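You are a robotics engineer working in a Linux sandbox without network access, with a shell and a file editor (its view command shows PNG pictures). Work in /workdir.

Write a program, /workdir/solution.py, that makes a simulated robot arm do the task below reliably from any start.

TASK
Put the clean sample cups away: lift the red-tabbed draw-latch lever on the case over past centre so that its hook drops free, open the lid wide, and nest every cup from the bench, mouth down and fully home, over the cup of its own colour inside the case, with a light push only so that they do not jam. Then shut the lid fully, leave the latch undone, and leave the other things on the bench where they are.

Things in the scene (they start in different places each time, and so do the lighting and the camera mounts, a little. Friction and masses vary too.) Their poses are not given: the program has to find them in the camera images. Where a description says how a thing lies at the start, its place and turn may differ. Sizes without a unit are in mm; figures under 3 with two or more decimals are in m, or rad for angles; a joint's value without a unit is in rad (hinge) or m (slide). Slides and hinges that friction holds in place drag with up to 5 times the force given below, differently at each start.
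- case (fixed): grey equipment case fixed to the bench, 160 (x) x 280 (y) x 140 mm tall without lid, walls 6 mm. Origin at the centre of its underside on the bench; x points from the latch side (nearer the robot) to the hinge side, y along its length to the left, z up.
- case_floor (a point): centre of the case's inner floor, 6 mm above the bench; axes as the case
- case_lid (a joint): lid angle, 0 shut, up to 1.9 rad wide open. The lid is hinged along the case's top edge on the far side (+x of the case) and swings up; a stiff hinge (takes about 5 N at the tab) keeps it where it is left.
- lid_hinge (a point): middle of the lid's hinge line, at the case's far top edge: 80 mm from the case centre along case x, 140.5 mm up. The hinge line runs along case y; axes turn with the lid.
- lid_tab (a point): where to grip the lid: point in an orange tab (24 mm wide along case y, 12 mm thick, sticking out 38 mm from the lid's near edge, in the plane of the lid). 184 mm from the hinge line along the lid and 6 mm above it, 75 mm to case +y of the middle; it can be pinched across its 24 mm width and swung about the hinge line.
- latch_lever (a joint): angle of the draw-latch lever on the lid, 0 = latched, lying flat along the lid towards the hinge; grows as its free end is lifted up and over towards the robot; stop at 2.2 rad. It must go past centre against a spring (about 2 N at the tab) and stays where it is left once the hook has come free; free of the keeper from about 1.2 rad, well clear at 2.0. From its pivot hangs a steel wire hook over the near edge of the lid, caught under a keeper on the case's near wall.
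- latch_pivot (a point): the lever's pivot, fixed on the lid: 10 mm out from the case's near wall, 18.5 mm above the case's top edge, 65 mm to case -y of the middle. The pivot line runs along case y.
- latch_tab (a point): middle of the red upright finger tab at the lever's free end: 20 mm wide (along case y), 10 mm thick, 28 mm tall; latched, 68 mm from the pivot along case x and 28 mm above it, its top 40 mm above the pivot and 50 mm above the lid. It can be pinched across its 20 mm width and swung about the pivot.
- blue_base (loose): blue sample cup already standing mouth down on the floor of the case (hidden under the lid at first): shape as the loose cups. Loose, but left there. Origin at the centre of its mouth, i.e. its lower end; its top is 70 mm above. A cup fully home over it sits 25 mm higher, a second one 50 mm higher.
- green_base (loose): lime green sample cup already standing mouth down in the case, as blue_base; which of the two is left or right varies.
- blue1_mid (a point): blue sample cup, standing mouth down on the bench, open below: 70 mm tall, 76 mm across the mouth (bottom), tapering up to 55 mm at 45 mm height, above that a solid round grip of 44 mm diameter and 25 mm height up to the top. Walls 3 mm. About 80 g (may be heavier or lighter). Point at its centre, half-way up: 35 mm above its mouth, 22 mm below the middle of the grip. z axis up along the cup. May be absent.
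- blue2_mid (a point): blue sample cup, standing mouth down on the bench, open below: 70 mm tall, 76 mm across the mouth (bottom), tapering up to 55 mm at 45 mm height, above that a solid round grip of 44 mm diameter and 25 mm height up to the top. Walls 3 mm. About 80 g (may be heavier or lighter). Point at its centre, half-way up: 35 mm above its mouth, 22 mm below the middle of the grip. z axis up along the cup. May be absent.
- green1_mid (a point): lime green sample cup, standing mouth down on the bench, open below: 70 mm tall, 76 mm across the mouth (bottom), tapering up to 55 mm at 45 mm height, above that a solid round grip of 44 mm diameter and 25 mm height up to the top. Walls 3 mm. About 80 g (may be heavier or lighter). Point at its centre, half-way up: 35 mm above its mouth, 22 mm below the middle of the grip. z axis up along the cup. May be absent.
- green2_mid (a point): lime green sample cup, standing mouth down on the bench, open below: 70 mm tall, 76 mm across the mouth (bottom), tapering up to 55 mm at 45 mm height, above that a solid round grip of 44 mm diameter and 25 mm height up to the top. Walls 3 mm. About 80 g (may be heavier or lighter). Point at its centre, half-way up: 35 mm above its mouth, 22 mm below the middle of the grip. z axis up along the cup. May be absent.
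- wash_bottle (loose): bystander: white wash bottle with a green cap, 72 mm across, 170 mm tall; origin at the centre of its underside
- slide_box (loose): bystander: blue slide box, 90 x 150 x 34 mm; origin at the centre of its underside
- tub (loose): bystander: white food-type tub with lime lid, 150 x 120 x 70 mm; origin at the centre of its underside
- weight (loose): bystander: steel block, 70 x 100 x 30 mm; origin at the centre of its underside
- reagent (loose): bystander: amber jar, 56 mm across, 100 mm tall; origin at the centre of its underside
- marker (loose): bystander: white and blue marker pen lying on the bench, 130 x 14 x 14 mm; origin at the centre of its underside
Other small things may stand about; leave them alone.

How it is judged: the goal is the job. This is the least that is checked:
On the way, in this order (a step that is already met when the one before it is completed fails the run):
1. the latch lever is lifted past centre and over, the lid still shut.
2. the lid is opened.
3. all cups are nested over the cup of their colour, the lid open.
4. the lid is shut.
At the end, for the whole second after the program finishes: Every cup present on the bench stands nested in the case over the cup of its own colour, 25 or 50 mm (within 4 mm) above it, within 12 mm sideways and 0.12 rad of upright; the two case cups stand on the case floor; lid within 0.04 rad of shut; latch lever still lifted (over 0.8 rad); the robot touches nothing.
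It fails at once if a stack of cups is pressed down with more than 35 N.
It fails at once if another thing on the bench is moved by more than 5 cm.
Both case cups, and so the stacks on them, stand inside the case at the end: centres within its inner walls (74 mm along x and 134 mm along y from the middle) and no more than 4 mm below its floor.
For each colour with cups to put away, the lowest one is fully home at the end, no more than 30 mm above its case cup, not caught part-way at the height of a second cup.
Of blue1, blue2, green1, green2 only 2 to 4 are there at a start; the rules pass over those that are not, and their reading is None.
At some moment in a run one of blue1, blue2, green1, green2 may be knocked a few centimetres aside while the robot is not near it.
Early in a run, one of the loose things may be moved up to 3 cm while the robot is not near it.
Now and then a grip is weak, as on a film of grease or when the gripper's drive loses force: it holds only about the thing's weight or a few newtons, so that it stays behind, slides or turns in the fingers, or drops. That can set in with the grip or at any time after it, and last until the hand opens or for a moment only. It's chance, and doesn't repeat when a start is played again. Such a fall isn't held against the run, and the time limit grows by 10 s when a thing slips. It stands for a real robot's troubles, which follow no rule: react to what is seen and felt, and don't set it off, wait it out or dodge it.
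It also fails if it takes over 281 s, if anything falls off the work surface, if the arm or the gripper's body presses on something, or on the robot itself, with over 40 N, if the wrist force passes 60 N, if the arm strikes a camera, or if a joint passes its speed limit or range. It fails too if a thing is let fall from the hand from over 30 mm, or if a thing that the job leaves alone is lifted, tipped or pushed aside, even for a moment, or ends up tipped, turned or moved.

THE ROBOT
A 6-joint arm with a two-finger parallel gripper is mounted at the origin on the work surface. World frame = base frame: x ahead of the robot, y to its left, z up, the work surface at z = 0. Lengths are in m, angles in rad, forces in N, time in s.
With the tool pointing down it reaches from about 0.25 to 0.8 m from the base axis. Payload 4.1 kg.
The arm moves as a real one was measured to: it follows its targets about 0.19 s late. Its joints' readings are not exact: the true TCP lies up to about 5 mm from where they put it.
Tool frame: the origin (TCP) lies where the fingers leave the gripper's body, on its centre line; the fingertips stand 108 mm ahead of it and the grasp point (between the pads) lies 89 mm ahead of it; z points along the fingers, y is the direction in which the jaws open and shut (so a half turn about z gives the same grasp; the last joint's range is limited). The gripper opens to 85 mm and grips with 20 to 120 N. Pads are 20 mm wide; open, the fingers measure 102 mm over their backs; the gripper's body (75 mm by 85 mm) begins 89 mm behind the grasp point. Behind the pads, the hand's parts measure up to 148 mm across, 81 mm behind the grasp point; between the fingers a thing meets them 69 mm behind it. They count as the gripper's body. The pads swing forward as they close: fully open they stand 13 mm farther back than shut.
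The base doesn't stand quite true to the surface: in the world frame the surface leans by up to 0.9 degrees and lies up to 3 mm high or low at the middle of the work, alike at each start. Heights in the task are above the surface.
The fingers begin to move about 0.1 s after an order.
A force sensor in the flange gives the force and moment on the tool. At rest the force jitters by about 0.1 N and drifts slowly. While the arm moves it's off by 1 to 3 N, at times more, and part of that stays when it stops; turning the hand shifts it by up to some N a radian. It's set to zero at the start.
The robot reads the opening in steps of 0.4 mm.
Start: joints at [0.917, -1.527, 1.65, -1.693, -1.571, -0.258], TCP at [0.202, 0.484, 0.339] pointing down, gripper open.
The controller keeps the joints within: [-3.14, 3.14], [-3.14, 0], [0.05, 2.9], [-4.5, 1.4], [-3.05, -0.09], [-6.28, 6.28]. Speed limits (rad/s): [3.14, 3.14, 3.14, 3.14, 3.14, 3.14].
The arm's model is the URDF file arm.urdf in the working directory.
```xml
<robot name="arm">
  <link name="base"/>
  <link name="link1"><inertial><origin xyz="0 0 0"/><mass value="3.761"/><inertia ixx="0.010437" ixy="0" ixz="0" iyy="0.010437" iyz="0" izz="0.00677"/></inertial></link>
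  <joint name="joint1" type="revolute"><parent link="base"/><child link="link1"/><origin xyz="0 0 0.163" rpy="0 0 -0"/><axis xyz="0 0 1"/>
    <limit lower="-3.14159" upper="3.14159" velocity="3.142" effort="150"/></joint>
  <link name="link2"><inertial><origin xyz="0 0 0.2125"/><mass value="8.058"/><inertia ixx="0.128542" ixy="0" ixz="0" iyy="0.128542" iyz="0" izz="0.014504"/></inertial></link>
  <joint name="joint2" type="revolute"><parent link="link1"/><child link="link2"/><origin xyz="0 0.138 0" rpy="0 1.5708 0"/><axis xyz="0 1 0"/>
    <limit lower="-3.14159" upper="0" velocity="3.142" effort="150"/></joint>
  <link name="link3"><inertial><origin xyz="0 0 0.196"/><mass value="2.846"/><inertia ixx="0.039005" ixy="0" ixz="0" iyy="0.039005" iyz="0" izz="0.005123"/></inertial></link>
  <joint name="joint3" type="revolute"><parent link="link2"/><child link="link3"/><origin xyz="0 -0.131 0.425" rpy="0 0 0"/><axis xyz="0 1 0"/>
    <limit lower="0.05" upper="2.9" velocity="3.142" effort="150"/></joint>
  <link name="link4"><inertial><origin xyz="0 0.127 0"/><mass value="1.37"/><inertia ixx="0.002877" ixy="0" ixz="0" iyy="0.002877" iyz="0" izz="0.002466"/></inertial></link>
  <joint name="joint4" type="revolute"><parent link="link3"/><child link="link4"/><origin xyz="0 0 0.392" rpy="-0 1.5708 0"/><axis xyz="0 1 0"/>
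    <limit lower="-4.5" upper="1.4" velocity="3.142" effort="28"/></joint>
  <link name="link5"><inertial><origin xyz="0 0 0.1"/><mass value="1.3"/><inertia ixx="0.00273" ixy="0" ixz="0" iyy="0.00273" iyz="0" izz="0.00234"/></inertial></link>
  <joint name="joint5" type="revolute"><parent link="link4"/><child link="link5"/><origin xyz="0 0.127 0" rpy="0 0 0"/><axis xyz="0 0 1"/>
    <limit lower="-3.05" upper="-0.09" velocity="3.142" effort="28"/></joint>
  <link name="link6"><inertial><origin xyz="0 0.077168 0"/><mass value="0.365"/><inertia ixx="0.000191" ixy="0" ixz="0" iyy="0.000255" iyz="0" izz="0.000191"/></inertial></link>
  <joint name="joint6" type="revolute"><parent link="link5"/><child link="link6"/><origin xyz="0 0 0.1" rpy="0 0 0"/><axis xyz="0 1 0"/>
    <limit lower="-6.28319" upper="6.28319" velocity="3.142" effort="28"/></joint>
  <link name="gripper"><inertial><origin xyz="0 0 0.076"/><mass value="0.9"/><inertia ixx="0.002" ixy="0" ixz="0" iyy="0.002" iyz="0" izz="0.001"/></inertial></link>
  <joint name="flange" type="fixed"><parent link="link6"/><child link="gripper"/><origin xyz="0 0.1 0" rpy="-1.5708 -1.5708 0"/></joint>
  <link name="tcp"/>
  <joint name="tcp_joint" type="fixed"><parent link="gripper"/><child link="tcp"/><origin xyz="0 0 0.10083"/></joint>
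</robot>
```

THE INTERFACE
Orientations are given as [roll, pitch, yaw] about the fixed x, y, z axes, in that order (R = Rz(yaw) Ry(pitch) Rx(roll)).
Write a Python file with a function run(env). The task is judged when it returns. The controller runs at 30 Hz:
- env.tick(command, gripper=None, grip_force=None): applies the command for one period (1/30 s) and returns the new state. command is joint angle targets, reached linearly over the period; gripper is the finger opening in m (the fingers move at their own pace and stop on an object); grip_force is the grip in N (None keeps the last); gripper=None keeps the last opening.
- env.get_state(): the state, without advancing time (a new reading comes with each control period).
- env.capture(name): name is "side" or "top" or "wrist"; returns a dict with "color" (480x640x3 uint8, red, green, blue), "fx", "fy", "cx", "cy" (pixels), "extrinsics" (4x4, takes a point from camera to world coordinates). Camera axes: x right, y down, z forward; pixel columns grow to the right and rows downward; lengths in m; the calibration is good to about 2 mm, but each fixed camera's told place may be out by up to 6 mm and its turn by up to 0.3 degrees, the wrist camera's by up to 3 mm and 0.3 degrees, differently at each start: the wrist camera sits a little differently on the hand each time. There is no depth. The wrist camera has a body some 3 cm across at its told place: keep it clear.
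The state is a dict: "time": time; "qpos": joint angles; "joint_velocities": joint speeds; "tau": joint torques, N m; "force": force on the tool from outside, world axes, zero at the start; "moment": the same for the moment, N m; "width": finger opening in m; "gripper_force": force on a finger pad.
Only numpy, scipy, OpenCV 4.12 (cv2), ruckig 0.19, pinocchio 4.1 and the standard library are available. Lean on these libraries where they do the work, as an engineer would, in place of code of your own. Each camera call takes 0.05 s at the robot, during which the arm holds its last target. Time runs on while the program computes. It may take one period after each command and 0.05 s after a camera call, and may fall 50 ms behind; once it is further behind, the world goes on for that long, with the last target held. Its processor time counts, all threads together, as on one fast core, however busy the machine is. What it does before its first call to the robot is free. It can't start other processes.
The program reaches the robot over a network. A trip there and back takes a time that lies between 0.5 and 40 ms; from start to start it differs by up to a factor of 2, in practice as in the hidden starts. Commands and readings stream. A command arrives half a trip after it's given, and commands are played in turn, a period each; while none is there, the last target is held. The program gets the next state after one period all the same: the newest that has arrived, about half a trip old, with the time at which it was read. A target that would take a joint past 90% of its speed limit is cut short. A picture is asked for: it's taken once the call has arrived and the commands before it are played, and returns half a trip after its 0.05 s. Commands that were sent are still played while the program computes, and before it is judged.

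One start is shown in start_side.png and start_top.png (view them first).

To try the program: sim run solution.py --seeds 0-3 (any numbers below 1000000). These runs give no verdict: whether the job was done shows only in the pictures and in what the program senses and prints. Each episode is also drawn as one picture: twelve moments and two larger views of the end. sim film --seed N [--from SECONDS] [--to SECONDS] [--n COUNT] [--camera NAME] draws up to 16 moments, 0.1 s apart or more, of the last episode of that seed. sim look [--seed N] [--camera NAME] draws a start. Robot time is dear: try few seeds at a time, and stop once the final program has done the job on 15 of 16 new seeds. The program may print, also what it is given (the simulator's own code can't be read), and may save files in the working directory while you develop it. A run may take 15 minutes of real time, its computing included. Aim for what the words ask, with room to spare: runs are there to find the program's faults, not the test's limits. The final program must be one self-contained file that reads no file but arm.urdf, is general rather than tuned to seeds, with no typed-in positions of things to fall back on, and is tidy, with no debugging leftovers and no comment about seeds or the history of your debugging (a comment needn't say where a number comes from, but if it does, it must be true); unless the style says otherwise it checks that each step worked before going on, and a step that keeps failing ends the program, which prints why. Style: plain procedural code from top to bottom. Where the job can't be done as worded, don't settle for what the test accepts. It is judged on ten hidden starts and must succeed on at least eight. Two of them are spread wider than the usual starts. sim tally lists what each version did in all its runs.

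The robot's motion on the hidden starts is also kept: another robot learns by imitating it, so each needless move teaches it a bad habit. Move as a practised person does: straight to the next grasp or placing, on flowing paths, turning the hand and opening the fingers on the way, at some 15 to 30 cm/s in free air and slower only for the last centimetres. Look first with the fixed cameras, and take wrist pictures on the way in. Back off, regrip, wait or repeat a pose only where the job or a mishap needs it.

```bash
cd /workdir; ls -la; sim --help; sim tally; nproc
```

View /workdir/start_side.png

View /workdir/start_top.png

```text
total 812
drwxr-xr-x  3 agent agent   4096 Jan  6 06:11 .
drwxr-xr-x 23 root  root    4096 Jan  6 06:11 ..
-rw-r--r--  1 agent agent   2854 Jan  1  1970 arm.urdf
drwxr-xr-x  2 agent agent   4096 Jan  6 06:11 pics
-rw-r--r--  1 agent agent 422398 Jan  1  1970 start_side.png
-rw-r--r--  1 agent agent 385908 Jan  1  1970 start_top.png
usage: sim [-h] {run,look,film,tally} ...

positional arguments:
  {run,look,film,tally}

options:
  -h, --help            show this help message and exit
no runs yet
4
```

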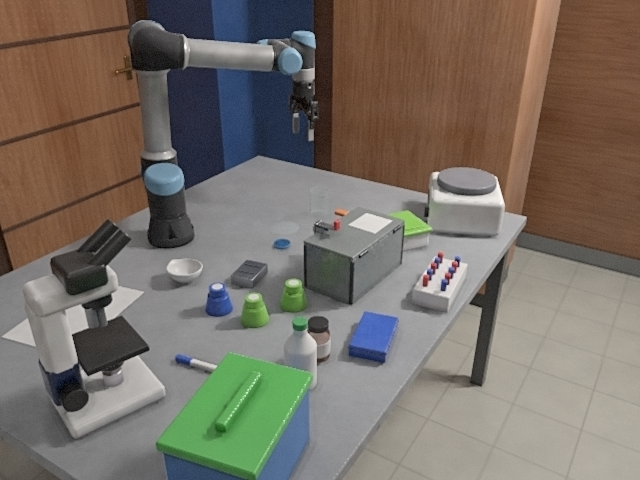

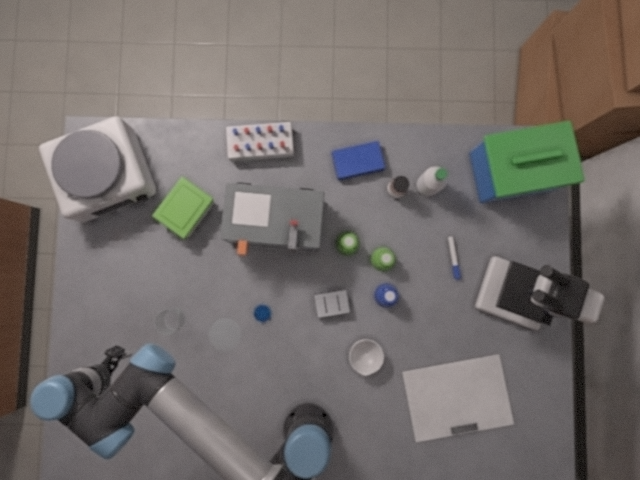

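```bash
cd /workdir; sim run --help; sim look --help; sim film --help; ls pics; python3 -c "import cv2,pinocchio,ruckig,scipy;print(cv2.__version__)"; python3 -c "import matplotlib"; python3 -c "import PIL"; for s in 1 2; do sim look --seed $s --camera wrist; done
```

```text
usage: sim run [-h] [--seeds SEEDS] [--film] program

positional arguments:
  program

options:
  -h, --help     show this help message and exit
  --seeds SEEDS
  --film
usage: sim look [-h] [--seed SEED] [--camera CAMERA]

options:
  -h, --help       show this help message and exit
  --seed SEED
  --camera CAMERA
usage: sim film [-h] [--seed SEED] [--from START] [--to STOP] [--n N]
                [--camera CAMERA]

options:
  -h, --help       show this help message and exit
  --seed SEED
  --from START
  --to STOP
  --n N
  --camera CAMERA
4.12.0
picture: /workdir/pics/look_1.png
picture: /workdir/pics/look_2.png
Traceback (most recent call last):
  File "<string>", line 1, in <module>
    import matplotlib
ModuleNotFoundError: No module named 'matplotlib'
```

```bash
cd /workdir; mkdir -p data; cat > grab.py <<'E'
import numpy as np, pickle, time, os
def run(env):
    d={n:env.capture(n) for n in ("top","side","wrist")}
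    d['state']=env.get_state()
    k=len([f for f in os.listdir('data') if f.startswith('s')])
    pickle.dump(d,open('data/s%d_%d.pkl'%(k,os.getpid()),'wb'))
    np.set_printoptions(precision=4,suppress=True)
    for n in ("top","side","wrist"):
        print(n,{k:v for k,v in d[n].items() if k!='color'})
    print(d['state'])
E
sim run grab.py --seeds 0-1; ls data pics
```

View /workdir/pics/look_1.png

```text
seed 0: ran (1.47 s)
  peaks (forces smoothed over 0.04 s; joint_speed as a share of its limit): {'wrist_N': 0.01, 'joint_speed': 0.0}
  printed:
    top {'fx': 494.36757492923687, 'fy': 494.36757492923687, 'cx': 310.0183795080053, 'cy': 235.59381742597654, 'extrinsics': array([[-0.0073, -0.9956,  0.0938,  0.4636],
           [-1.    ,  0.0071, -0.003 ,  0.0069],
           [ 0.0023, -0.0938, -0.9956,  1.5093],
           [ 0.    ,  0.    ,  0.    ,  1.    ]])}
    side {'fx': 584.4707103759457, 'fy': 584.4707103759457, 'cx': 321.15623961844636, 'cy': 248.8522523158872, 'extrinsics': array([[ 0.8471,  0.2479, -0.4701,  1.3408],
           [ 0.5314, -0.3871,  0.7535, -1.1927],
           [ 0.0048, -0.8881, -0.4597,  0.8613],
           [ 0.    ,  0.    ,  0.    ,  1.    ]])}
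    wrist {'fx': 481.80529253325864, 'fy': 481.80529253325864, 'cx': 314.99257304490374, 'cy': 234.78702419200448, 'extrinsics': array([[ 0.9228, -0.3725, -0.0984,  0.2158],
           [-0.3853, -0.8922, -0.2355,  0.5618],
           [-0.0001,  0.2552, -0.9669,  0.4202],
           [ 0.    ,  0.    ,  0.    ,  1.    ]])}
    {'time': 0.1667, 'qpos': array([ 0.9169, -1.5271,  1.6496, -1.6932, -1.5708, -0.2581]), 'joint_velocities': array([-0.0016,  0.002 , -0.0005,  0.0009,  0.0016,  0.0014]), 'tau': array([ -0.2262, -24.836 , -22.9465,  -2.4425,  -0.03  ,   0.0197]), 'force': array([0.1156, 0.0168, 0.0307]), 'moment': array([-0.0015, -0.0077,  0.0049]), 'gripper_force': 0.0, 'width': 0.085278}
seed 1: ran (1.47 s)
  peaks (forces smoothed over 0.04 s; joint_speed as a share of its limit): {'wrist_N': 0.01, 'joint_speed': 0.0}
  printed:
    top {'fx': 494.36757492923687, 'fy': 494.36757492923687, 'cx': 310.0183795080053, 'cy': 235.59381742597654, 'extrinsics': array([[-0.0201, -0.9946,  0.1014,  0.4463],
           [-0.9998,  0.0203,  0.0006,  0.0175],
           [-0.0026, -0.1013, -0.9948,  1.5305],
           [ 0.    ,  0.    ,  0.    ,  1.    ]])}
    side {'fx': 584.4707103759457, 'fy': 584.4707103759457, 'cx': 321.15623961844636, 'cy': 248.8522523158872, 'extrinsics': array([[ 0.8562,  0.2192, -0.4678,  1.3405],
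           [ 0.5157, -0.4166,  0.7487, -1.1784],
           [-0.0307, -0.8823, -0.4697,  0.8757],
           [ 0.    ,  0.    ,  0.    ,  1.    ]])}
    wrist {'fx': 481.80529253325864, 'fy': 481.80529253325864, 'cx': 314.99257304490374, 'cy': 234.78702419200448, 'extrinsics': array([[ 0.9228, -0.3725, -0.0984,  0.2158],
           [-0.3853, -0.8922, -0.2355,  0.5618],
           [-0.0001,  0.2552, -0.9669,  0.4202],
           [ 0.    ,  0.    ,  0.    ,  1.    ]])}
    {'time': 0.1667, 'qpos': array([ 0.9169, -1.5271,  1.6496, -1.6932, -1.5708, -0.2581]), 'joint_velocities': array([-0.0004,  0.0007, -0.0002,  0.0037, -0.0013, -0.0007]), 'tau': array([ -0.1814, -24.8391, -23.0022,  -2.5395,   0.0122,  -0.0011]), 'force': array([-0.0323,  0.1299, -0.0563]), 'moment': array([-0.0019, -0.002 ,  0.0059]), 'gripper_force': 0.0, 'width': 0.085278}
2 run
data:
s0_1043.pkl
s1_1042.pkl

pics:
look_1.png
look_2.png
```

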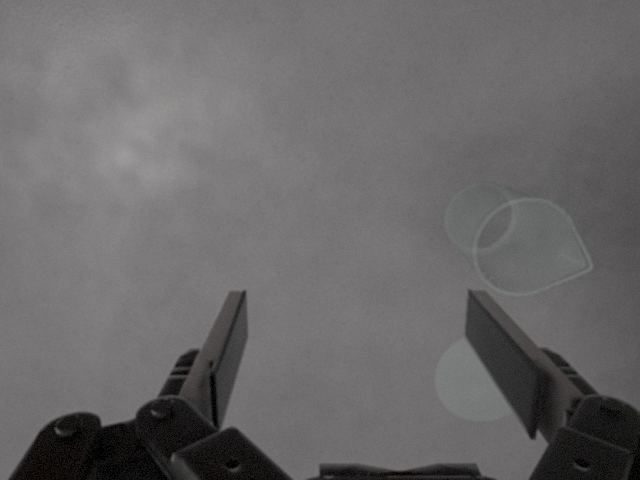

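```bash
cd /workdir; rm data/*; cat > grab.py <<'E'
import numpy as np, pickle, time, os
def run(env):
    d={n:env.capture(n) for n in ("top","side","wrist")}
    d['state']=env.get_state()
    k='%08d'%(abs(d['top']['extrinsics'][0,3])*1e8)
    pickle.dump(d,open('data/k%s.pkl'%k,'wb'))
    print('KEY',k)
E
sim run grab.py --seeds 0-23 > grab.log; python3 - <<'E'
import re,os,pickle,cv2,numpy as np
t=open('grab.log').read()
for s,k in re.findall(r'seed (\d+):.*?KEY (\d+)',t,re.S): os.rename('data/k%s.pkl'%k,'data/s%s.pkl'%s)
for c in ('top','side'):
  for j in range(2):
    im=[pickle.load(open('data/s%d.pkl'%s,'rb'))[c]['color'][:,:,::-1] for s in range(j*12,j*12+12)]
    cv2.imwrite('pics/m_%s%d.png'%(c,j),np.vstack([np.hstack(im[i*3:i*3+3]) for i in range(4)]))
E
```

View /workdir/pics/m_top0.png

View /workdir/pics/m_top1.png

View /workdir/pics/m_side0.png

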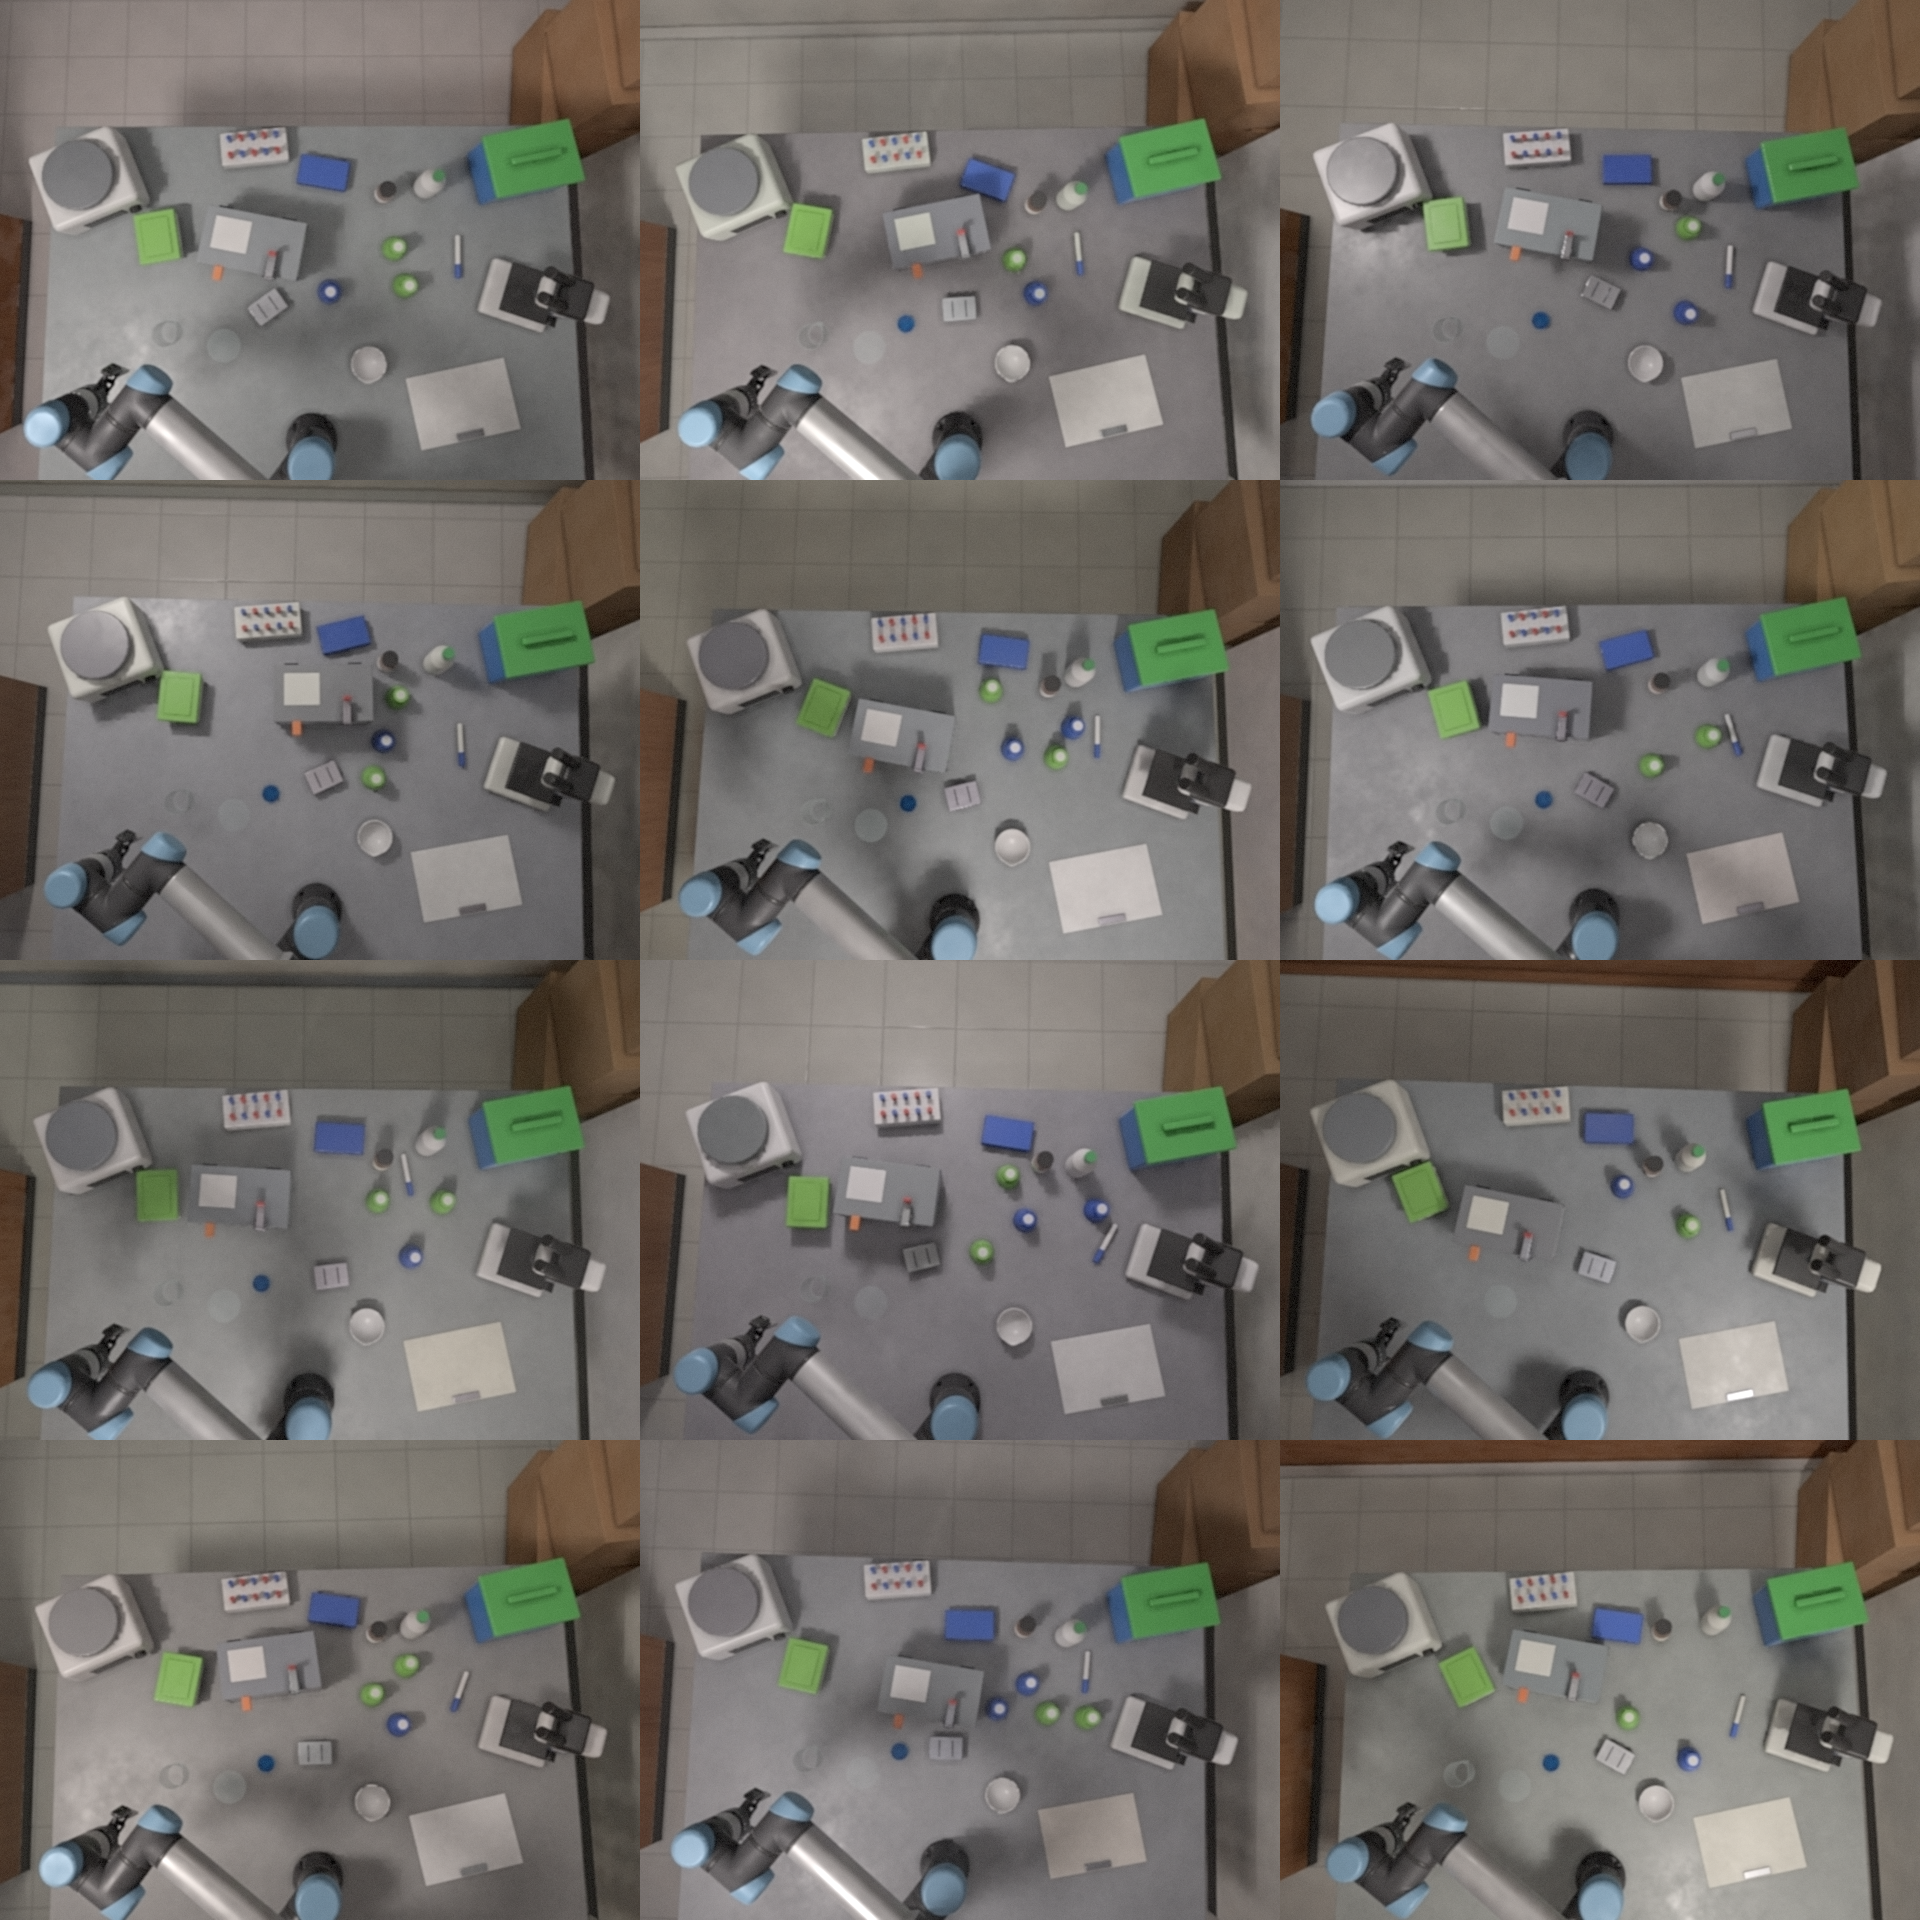

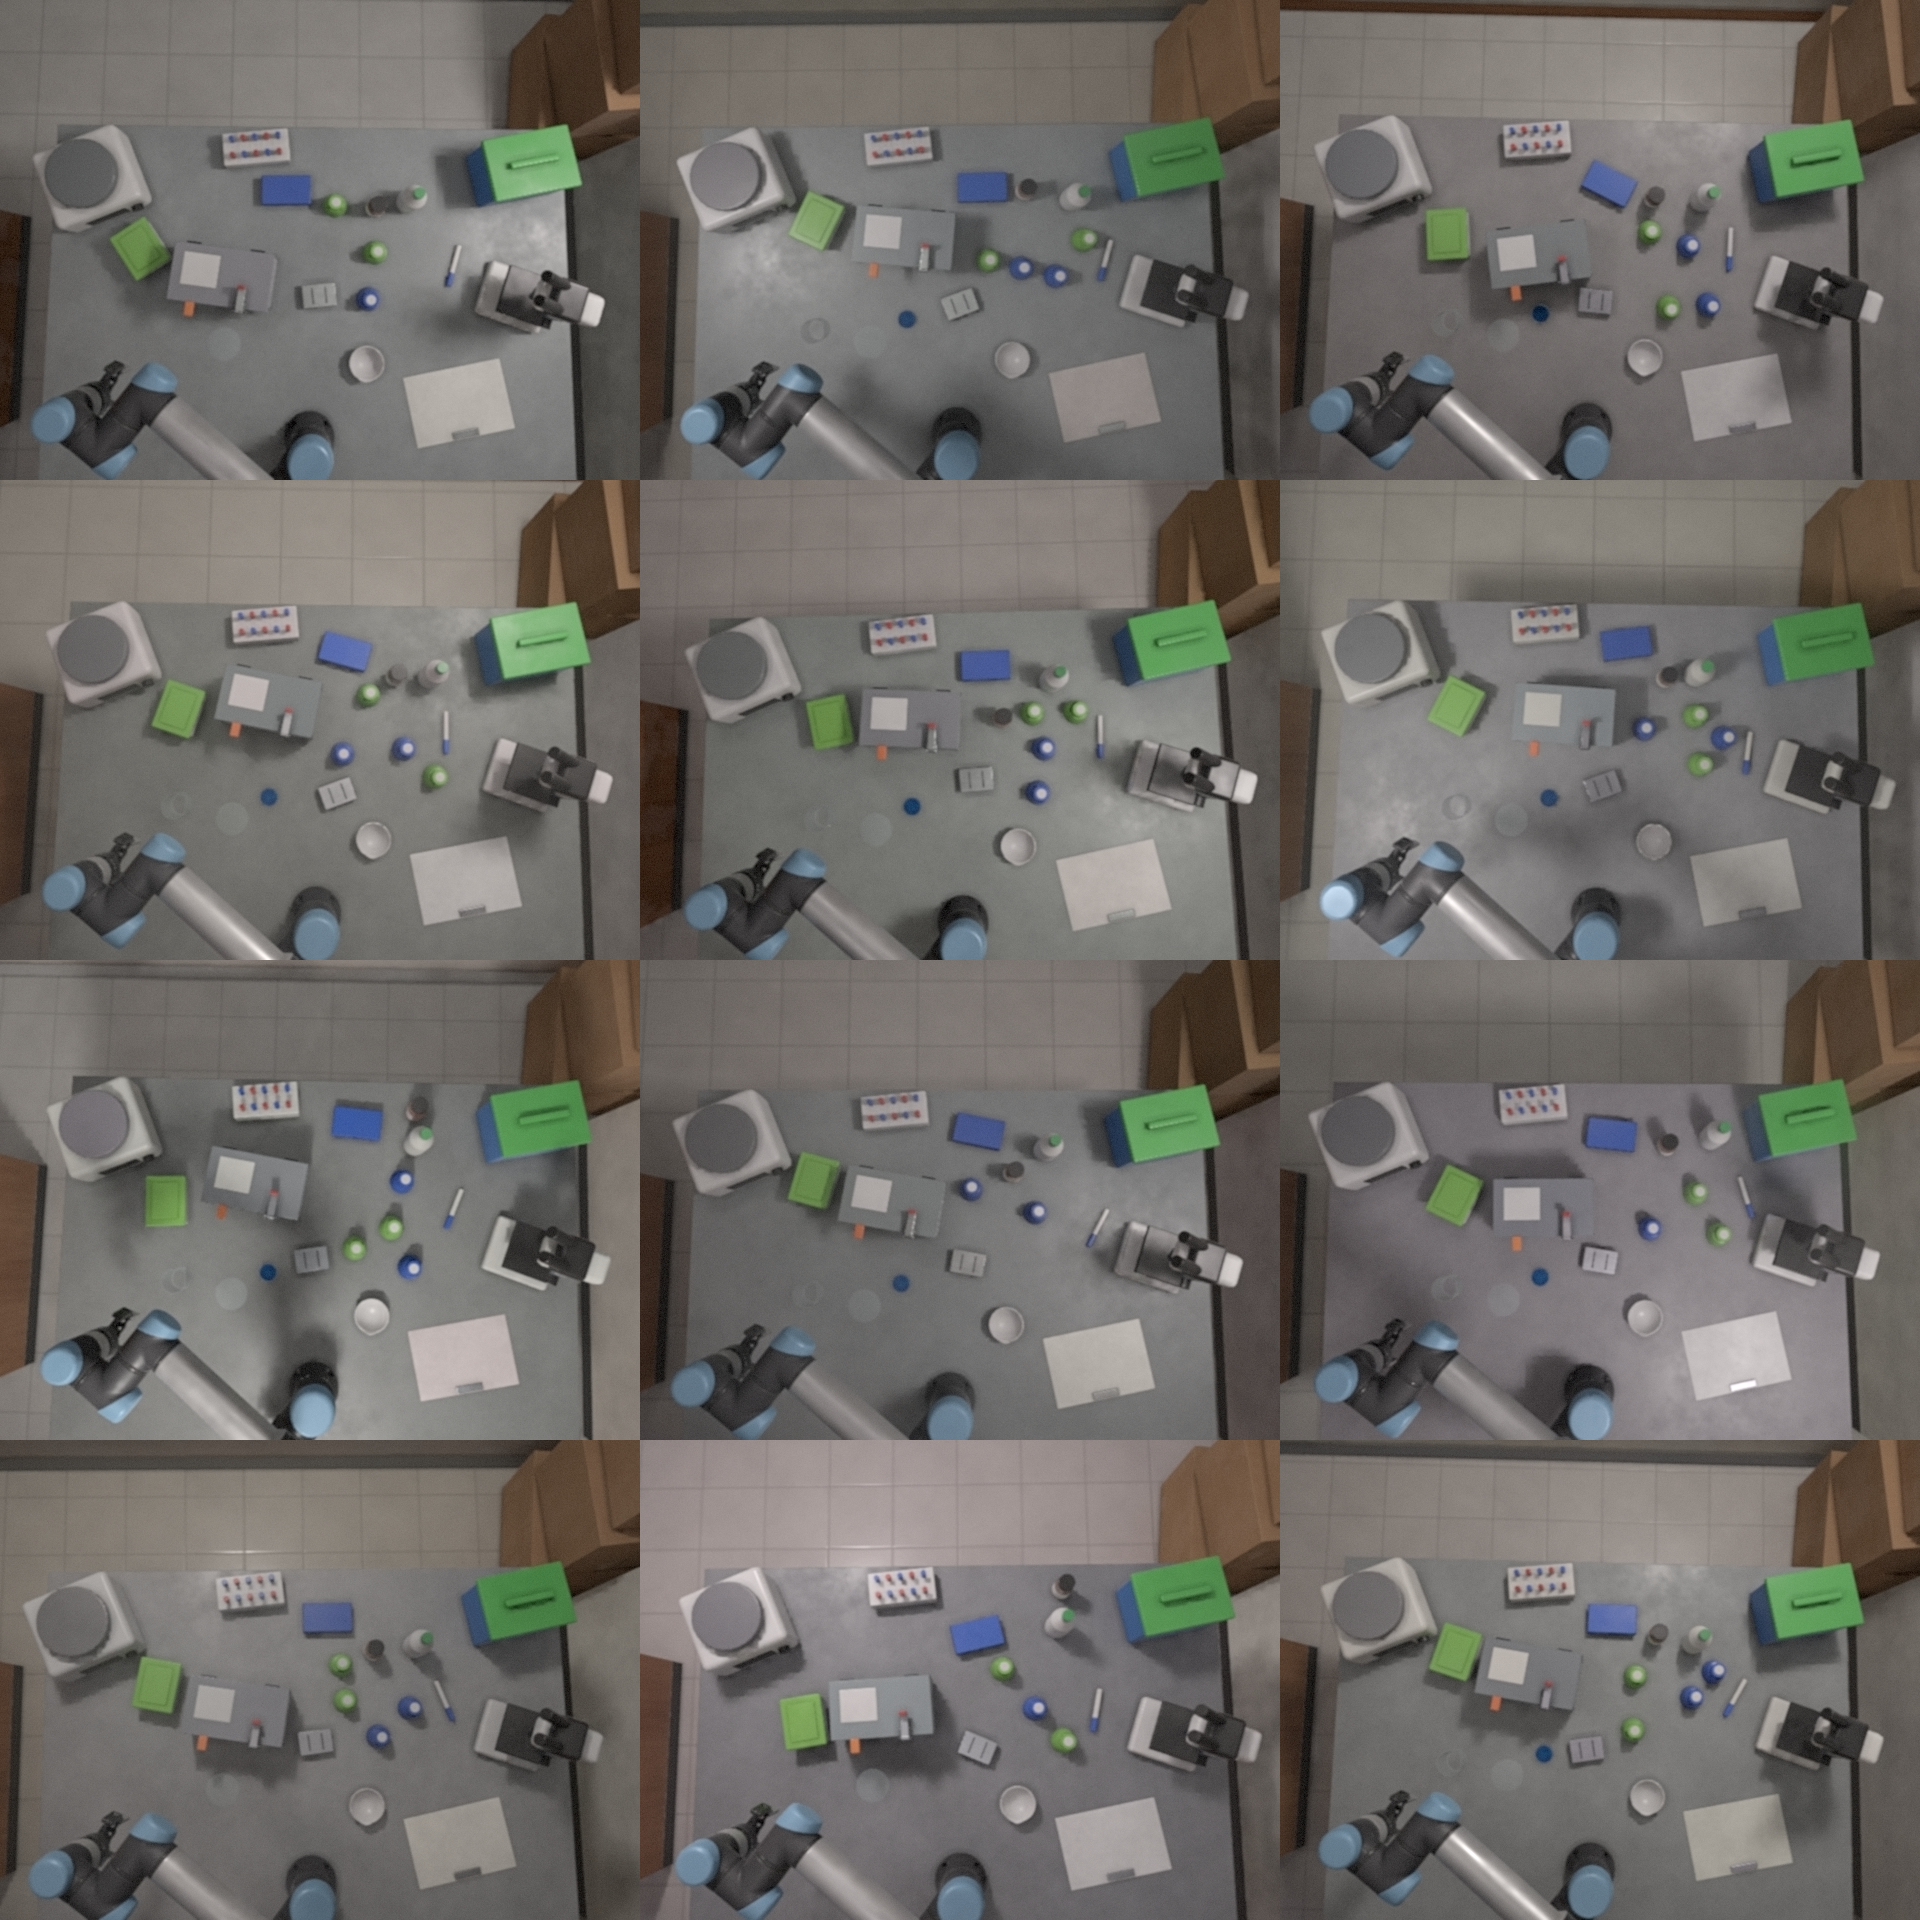

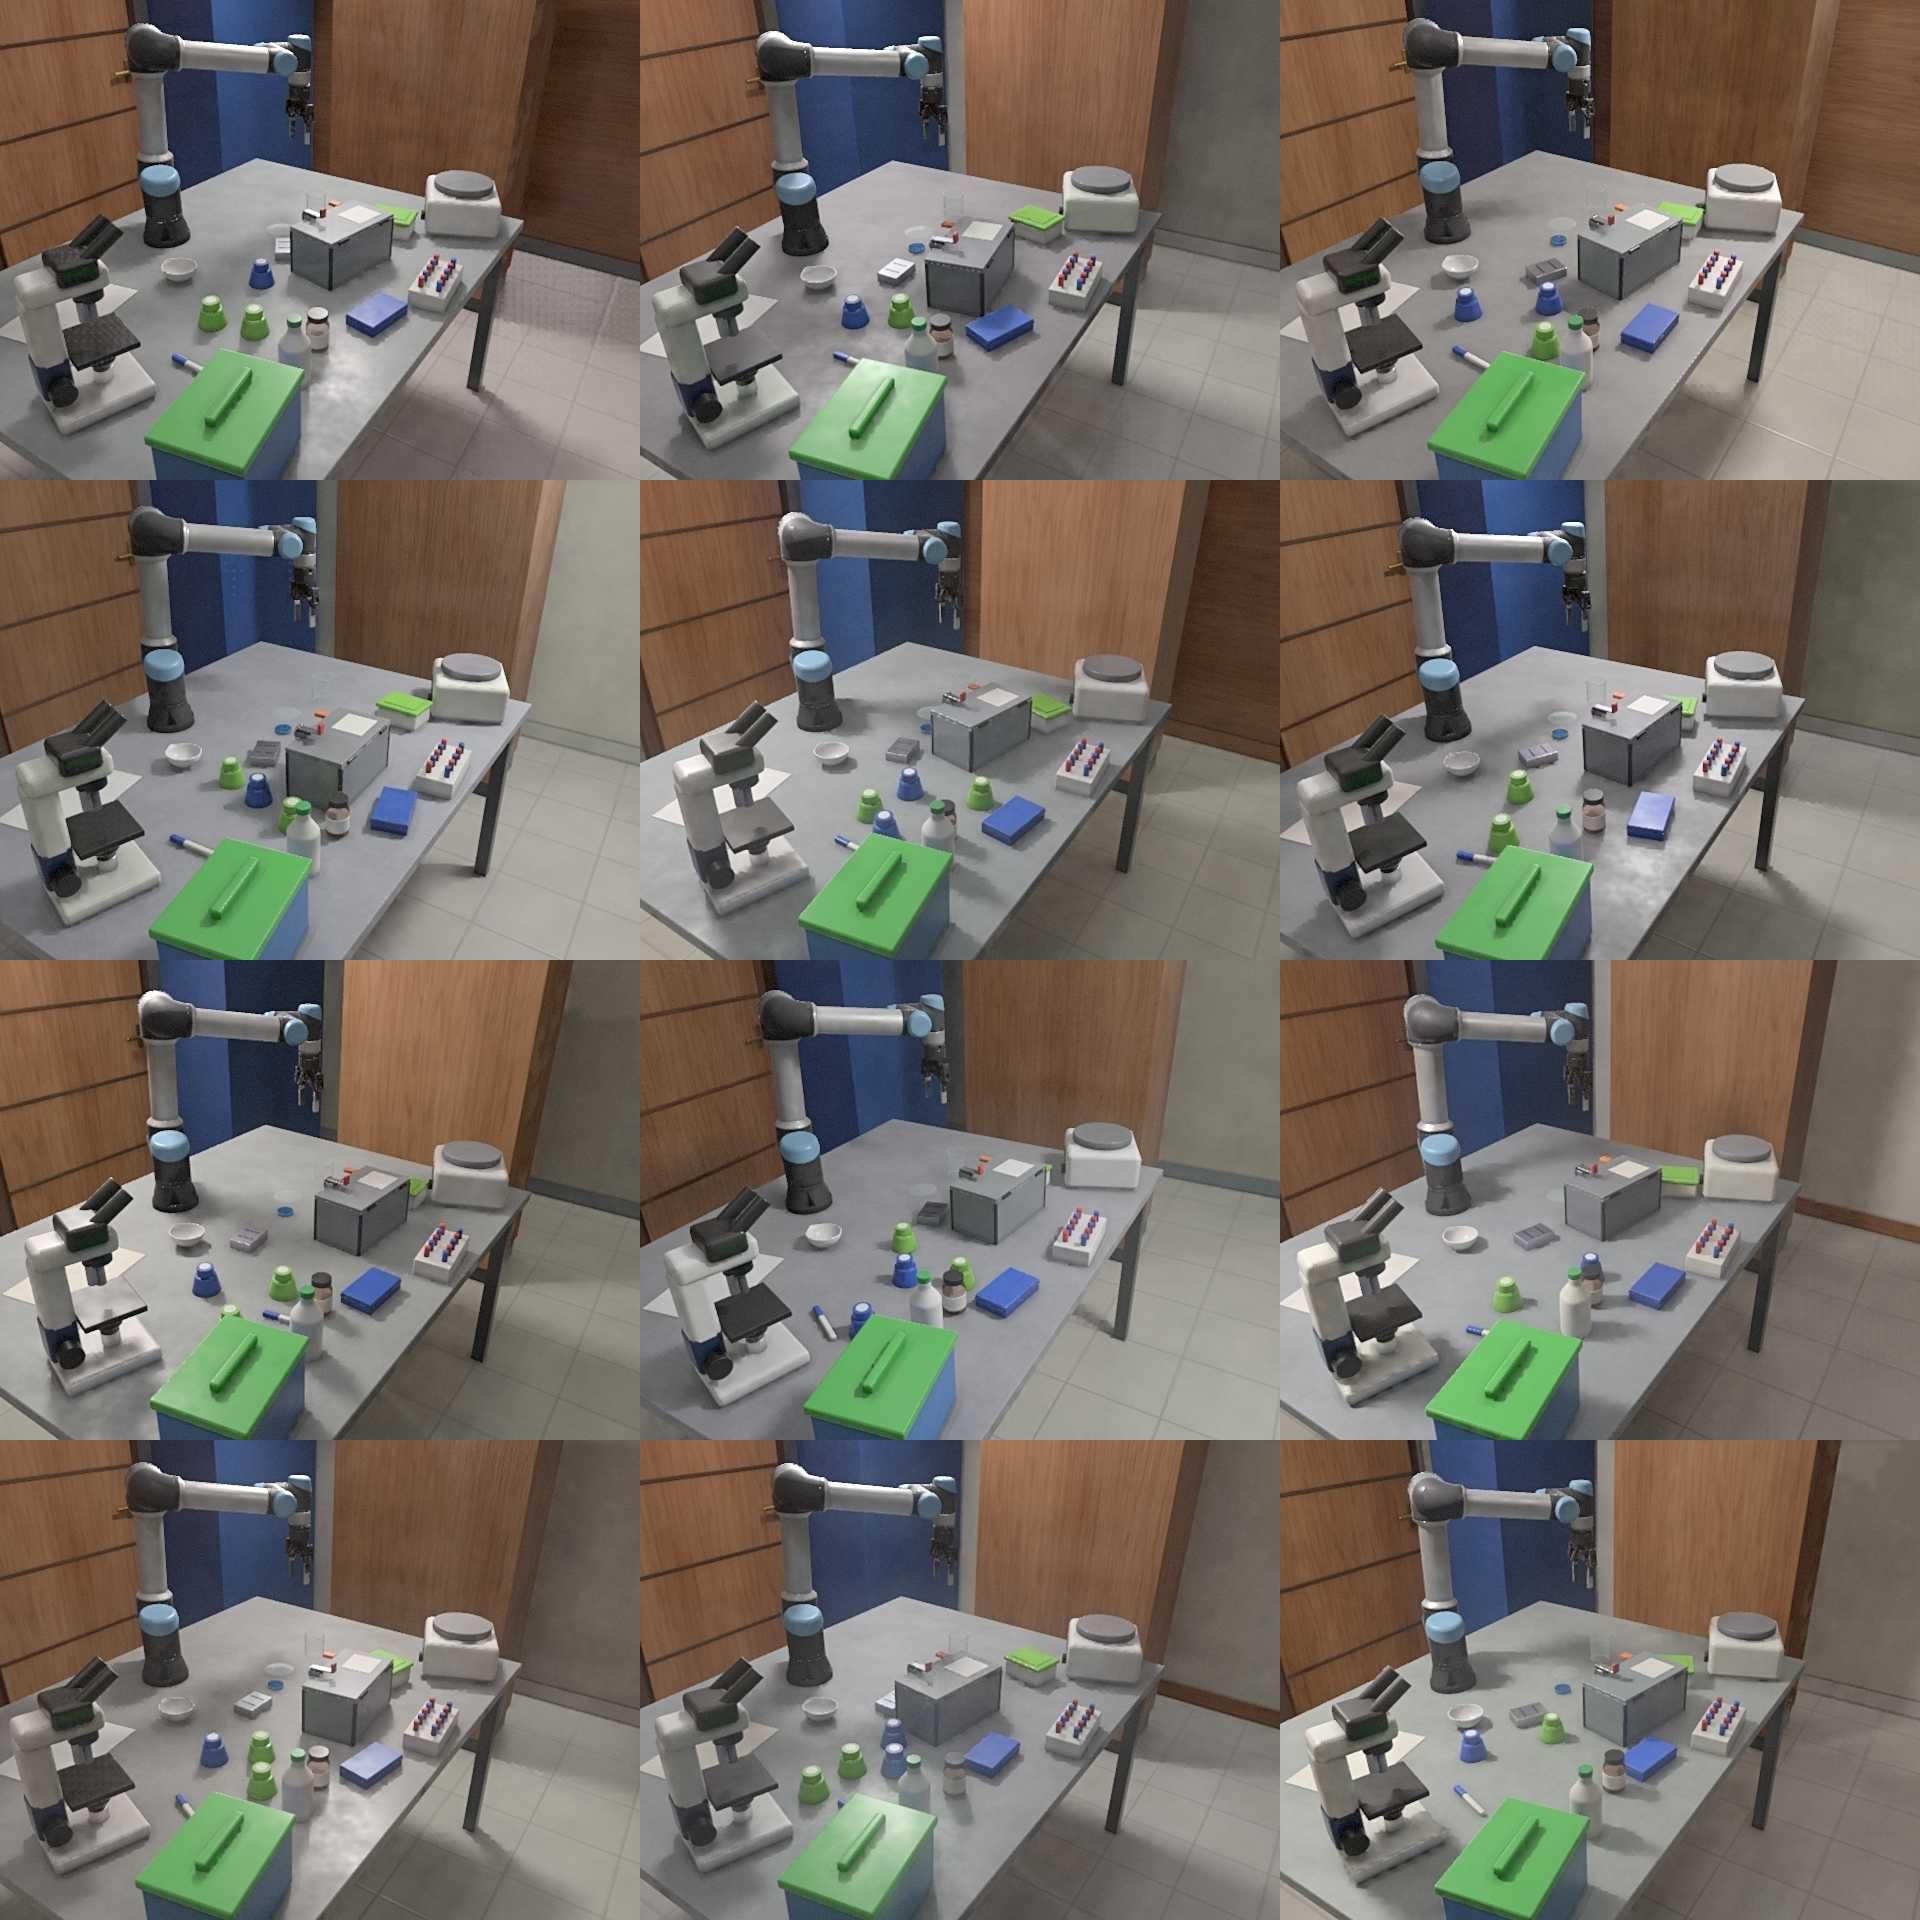

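```bash
cd /workdir; python3 - <<'E'
import pickle,cv2,numpy as np
r=[]
for s in (3,10):
    d=pickle.load(open('data/s%d.pkl'%s,'rb'))
    a=cv2.resize(d['top']['color'][170:340,230:470,::-1],None,fx=4,fy=4,interpolation=cv2.INTER_CUBIC)
    b=cv2.resize(d['side']['color'][190:360,190:430,::-1],None,fx=4,fy=4,interpolation=cv2.INTER_CUBIC)
    r.append(np.hstack([a,b]))
cv2.imwrite('pics/z.png',np.vstack(r))
E
```

View /workdir/pics/z.png

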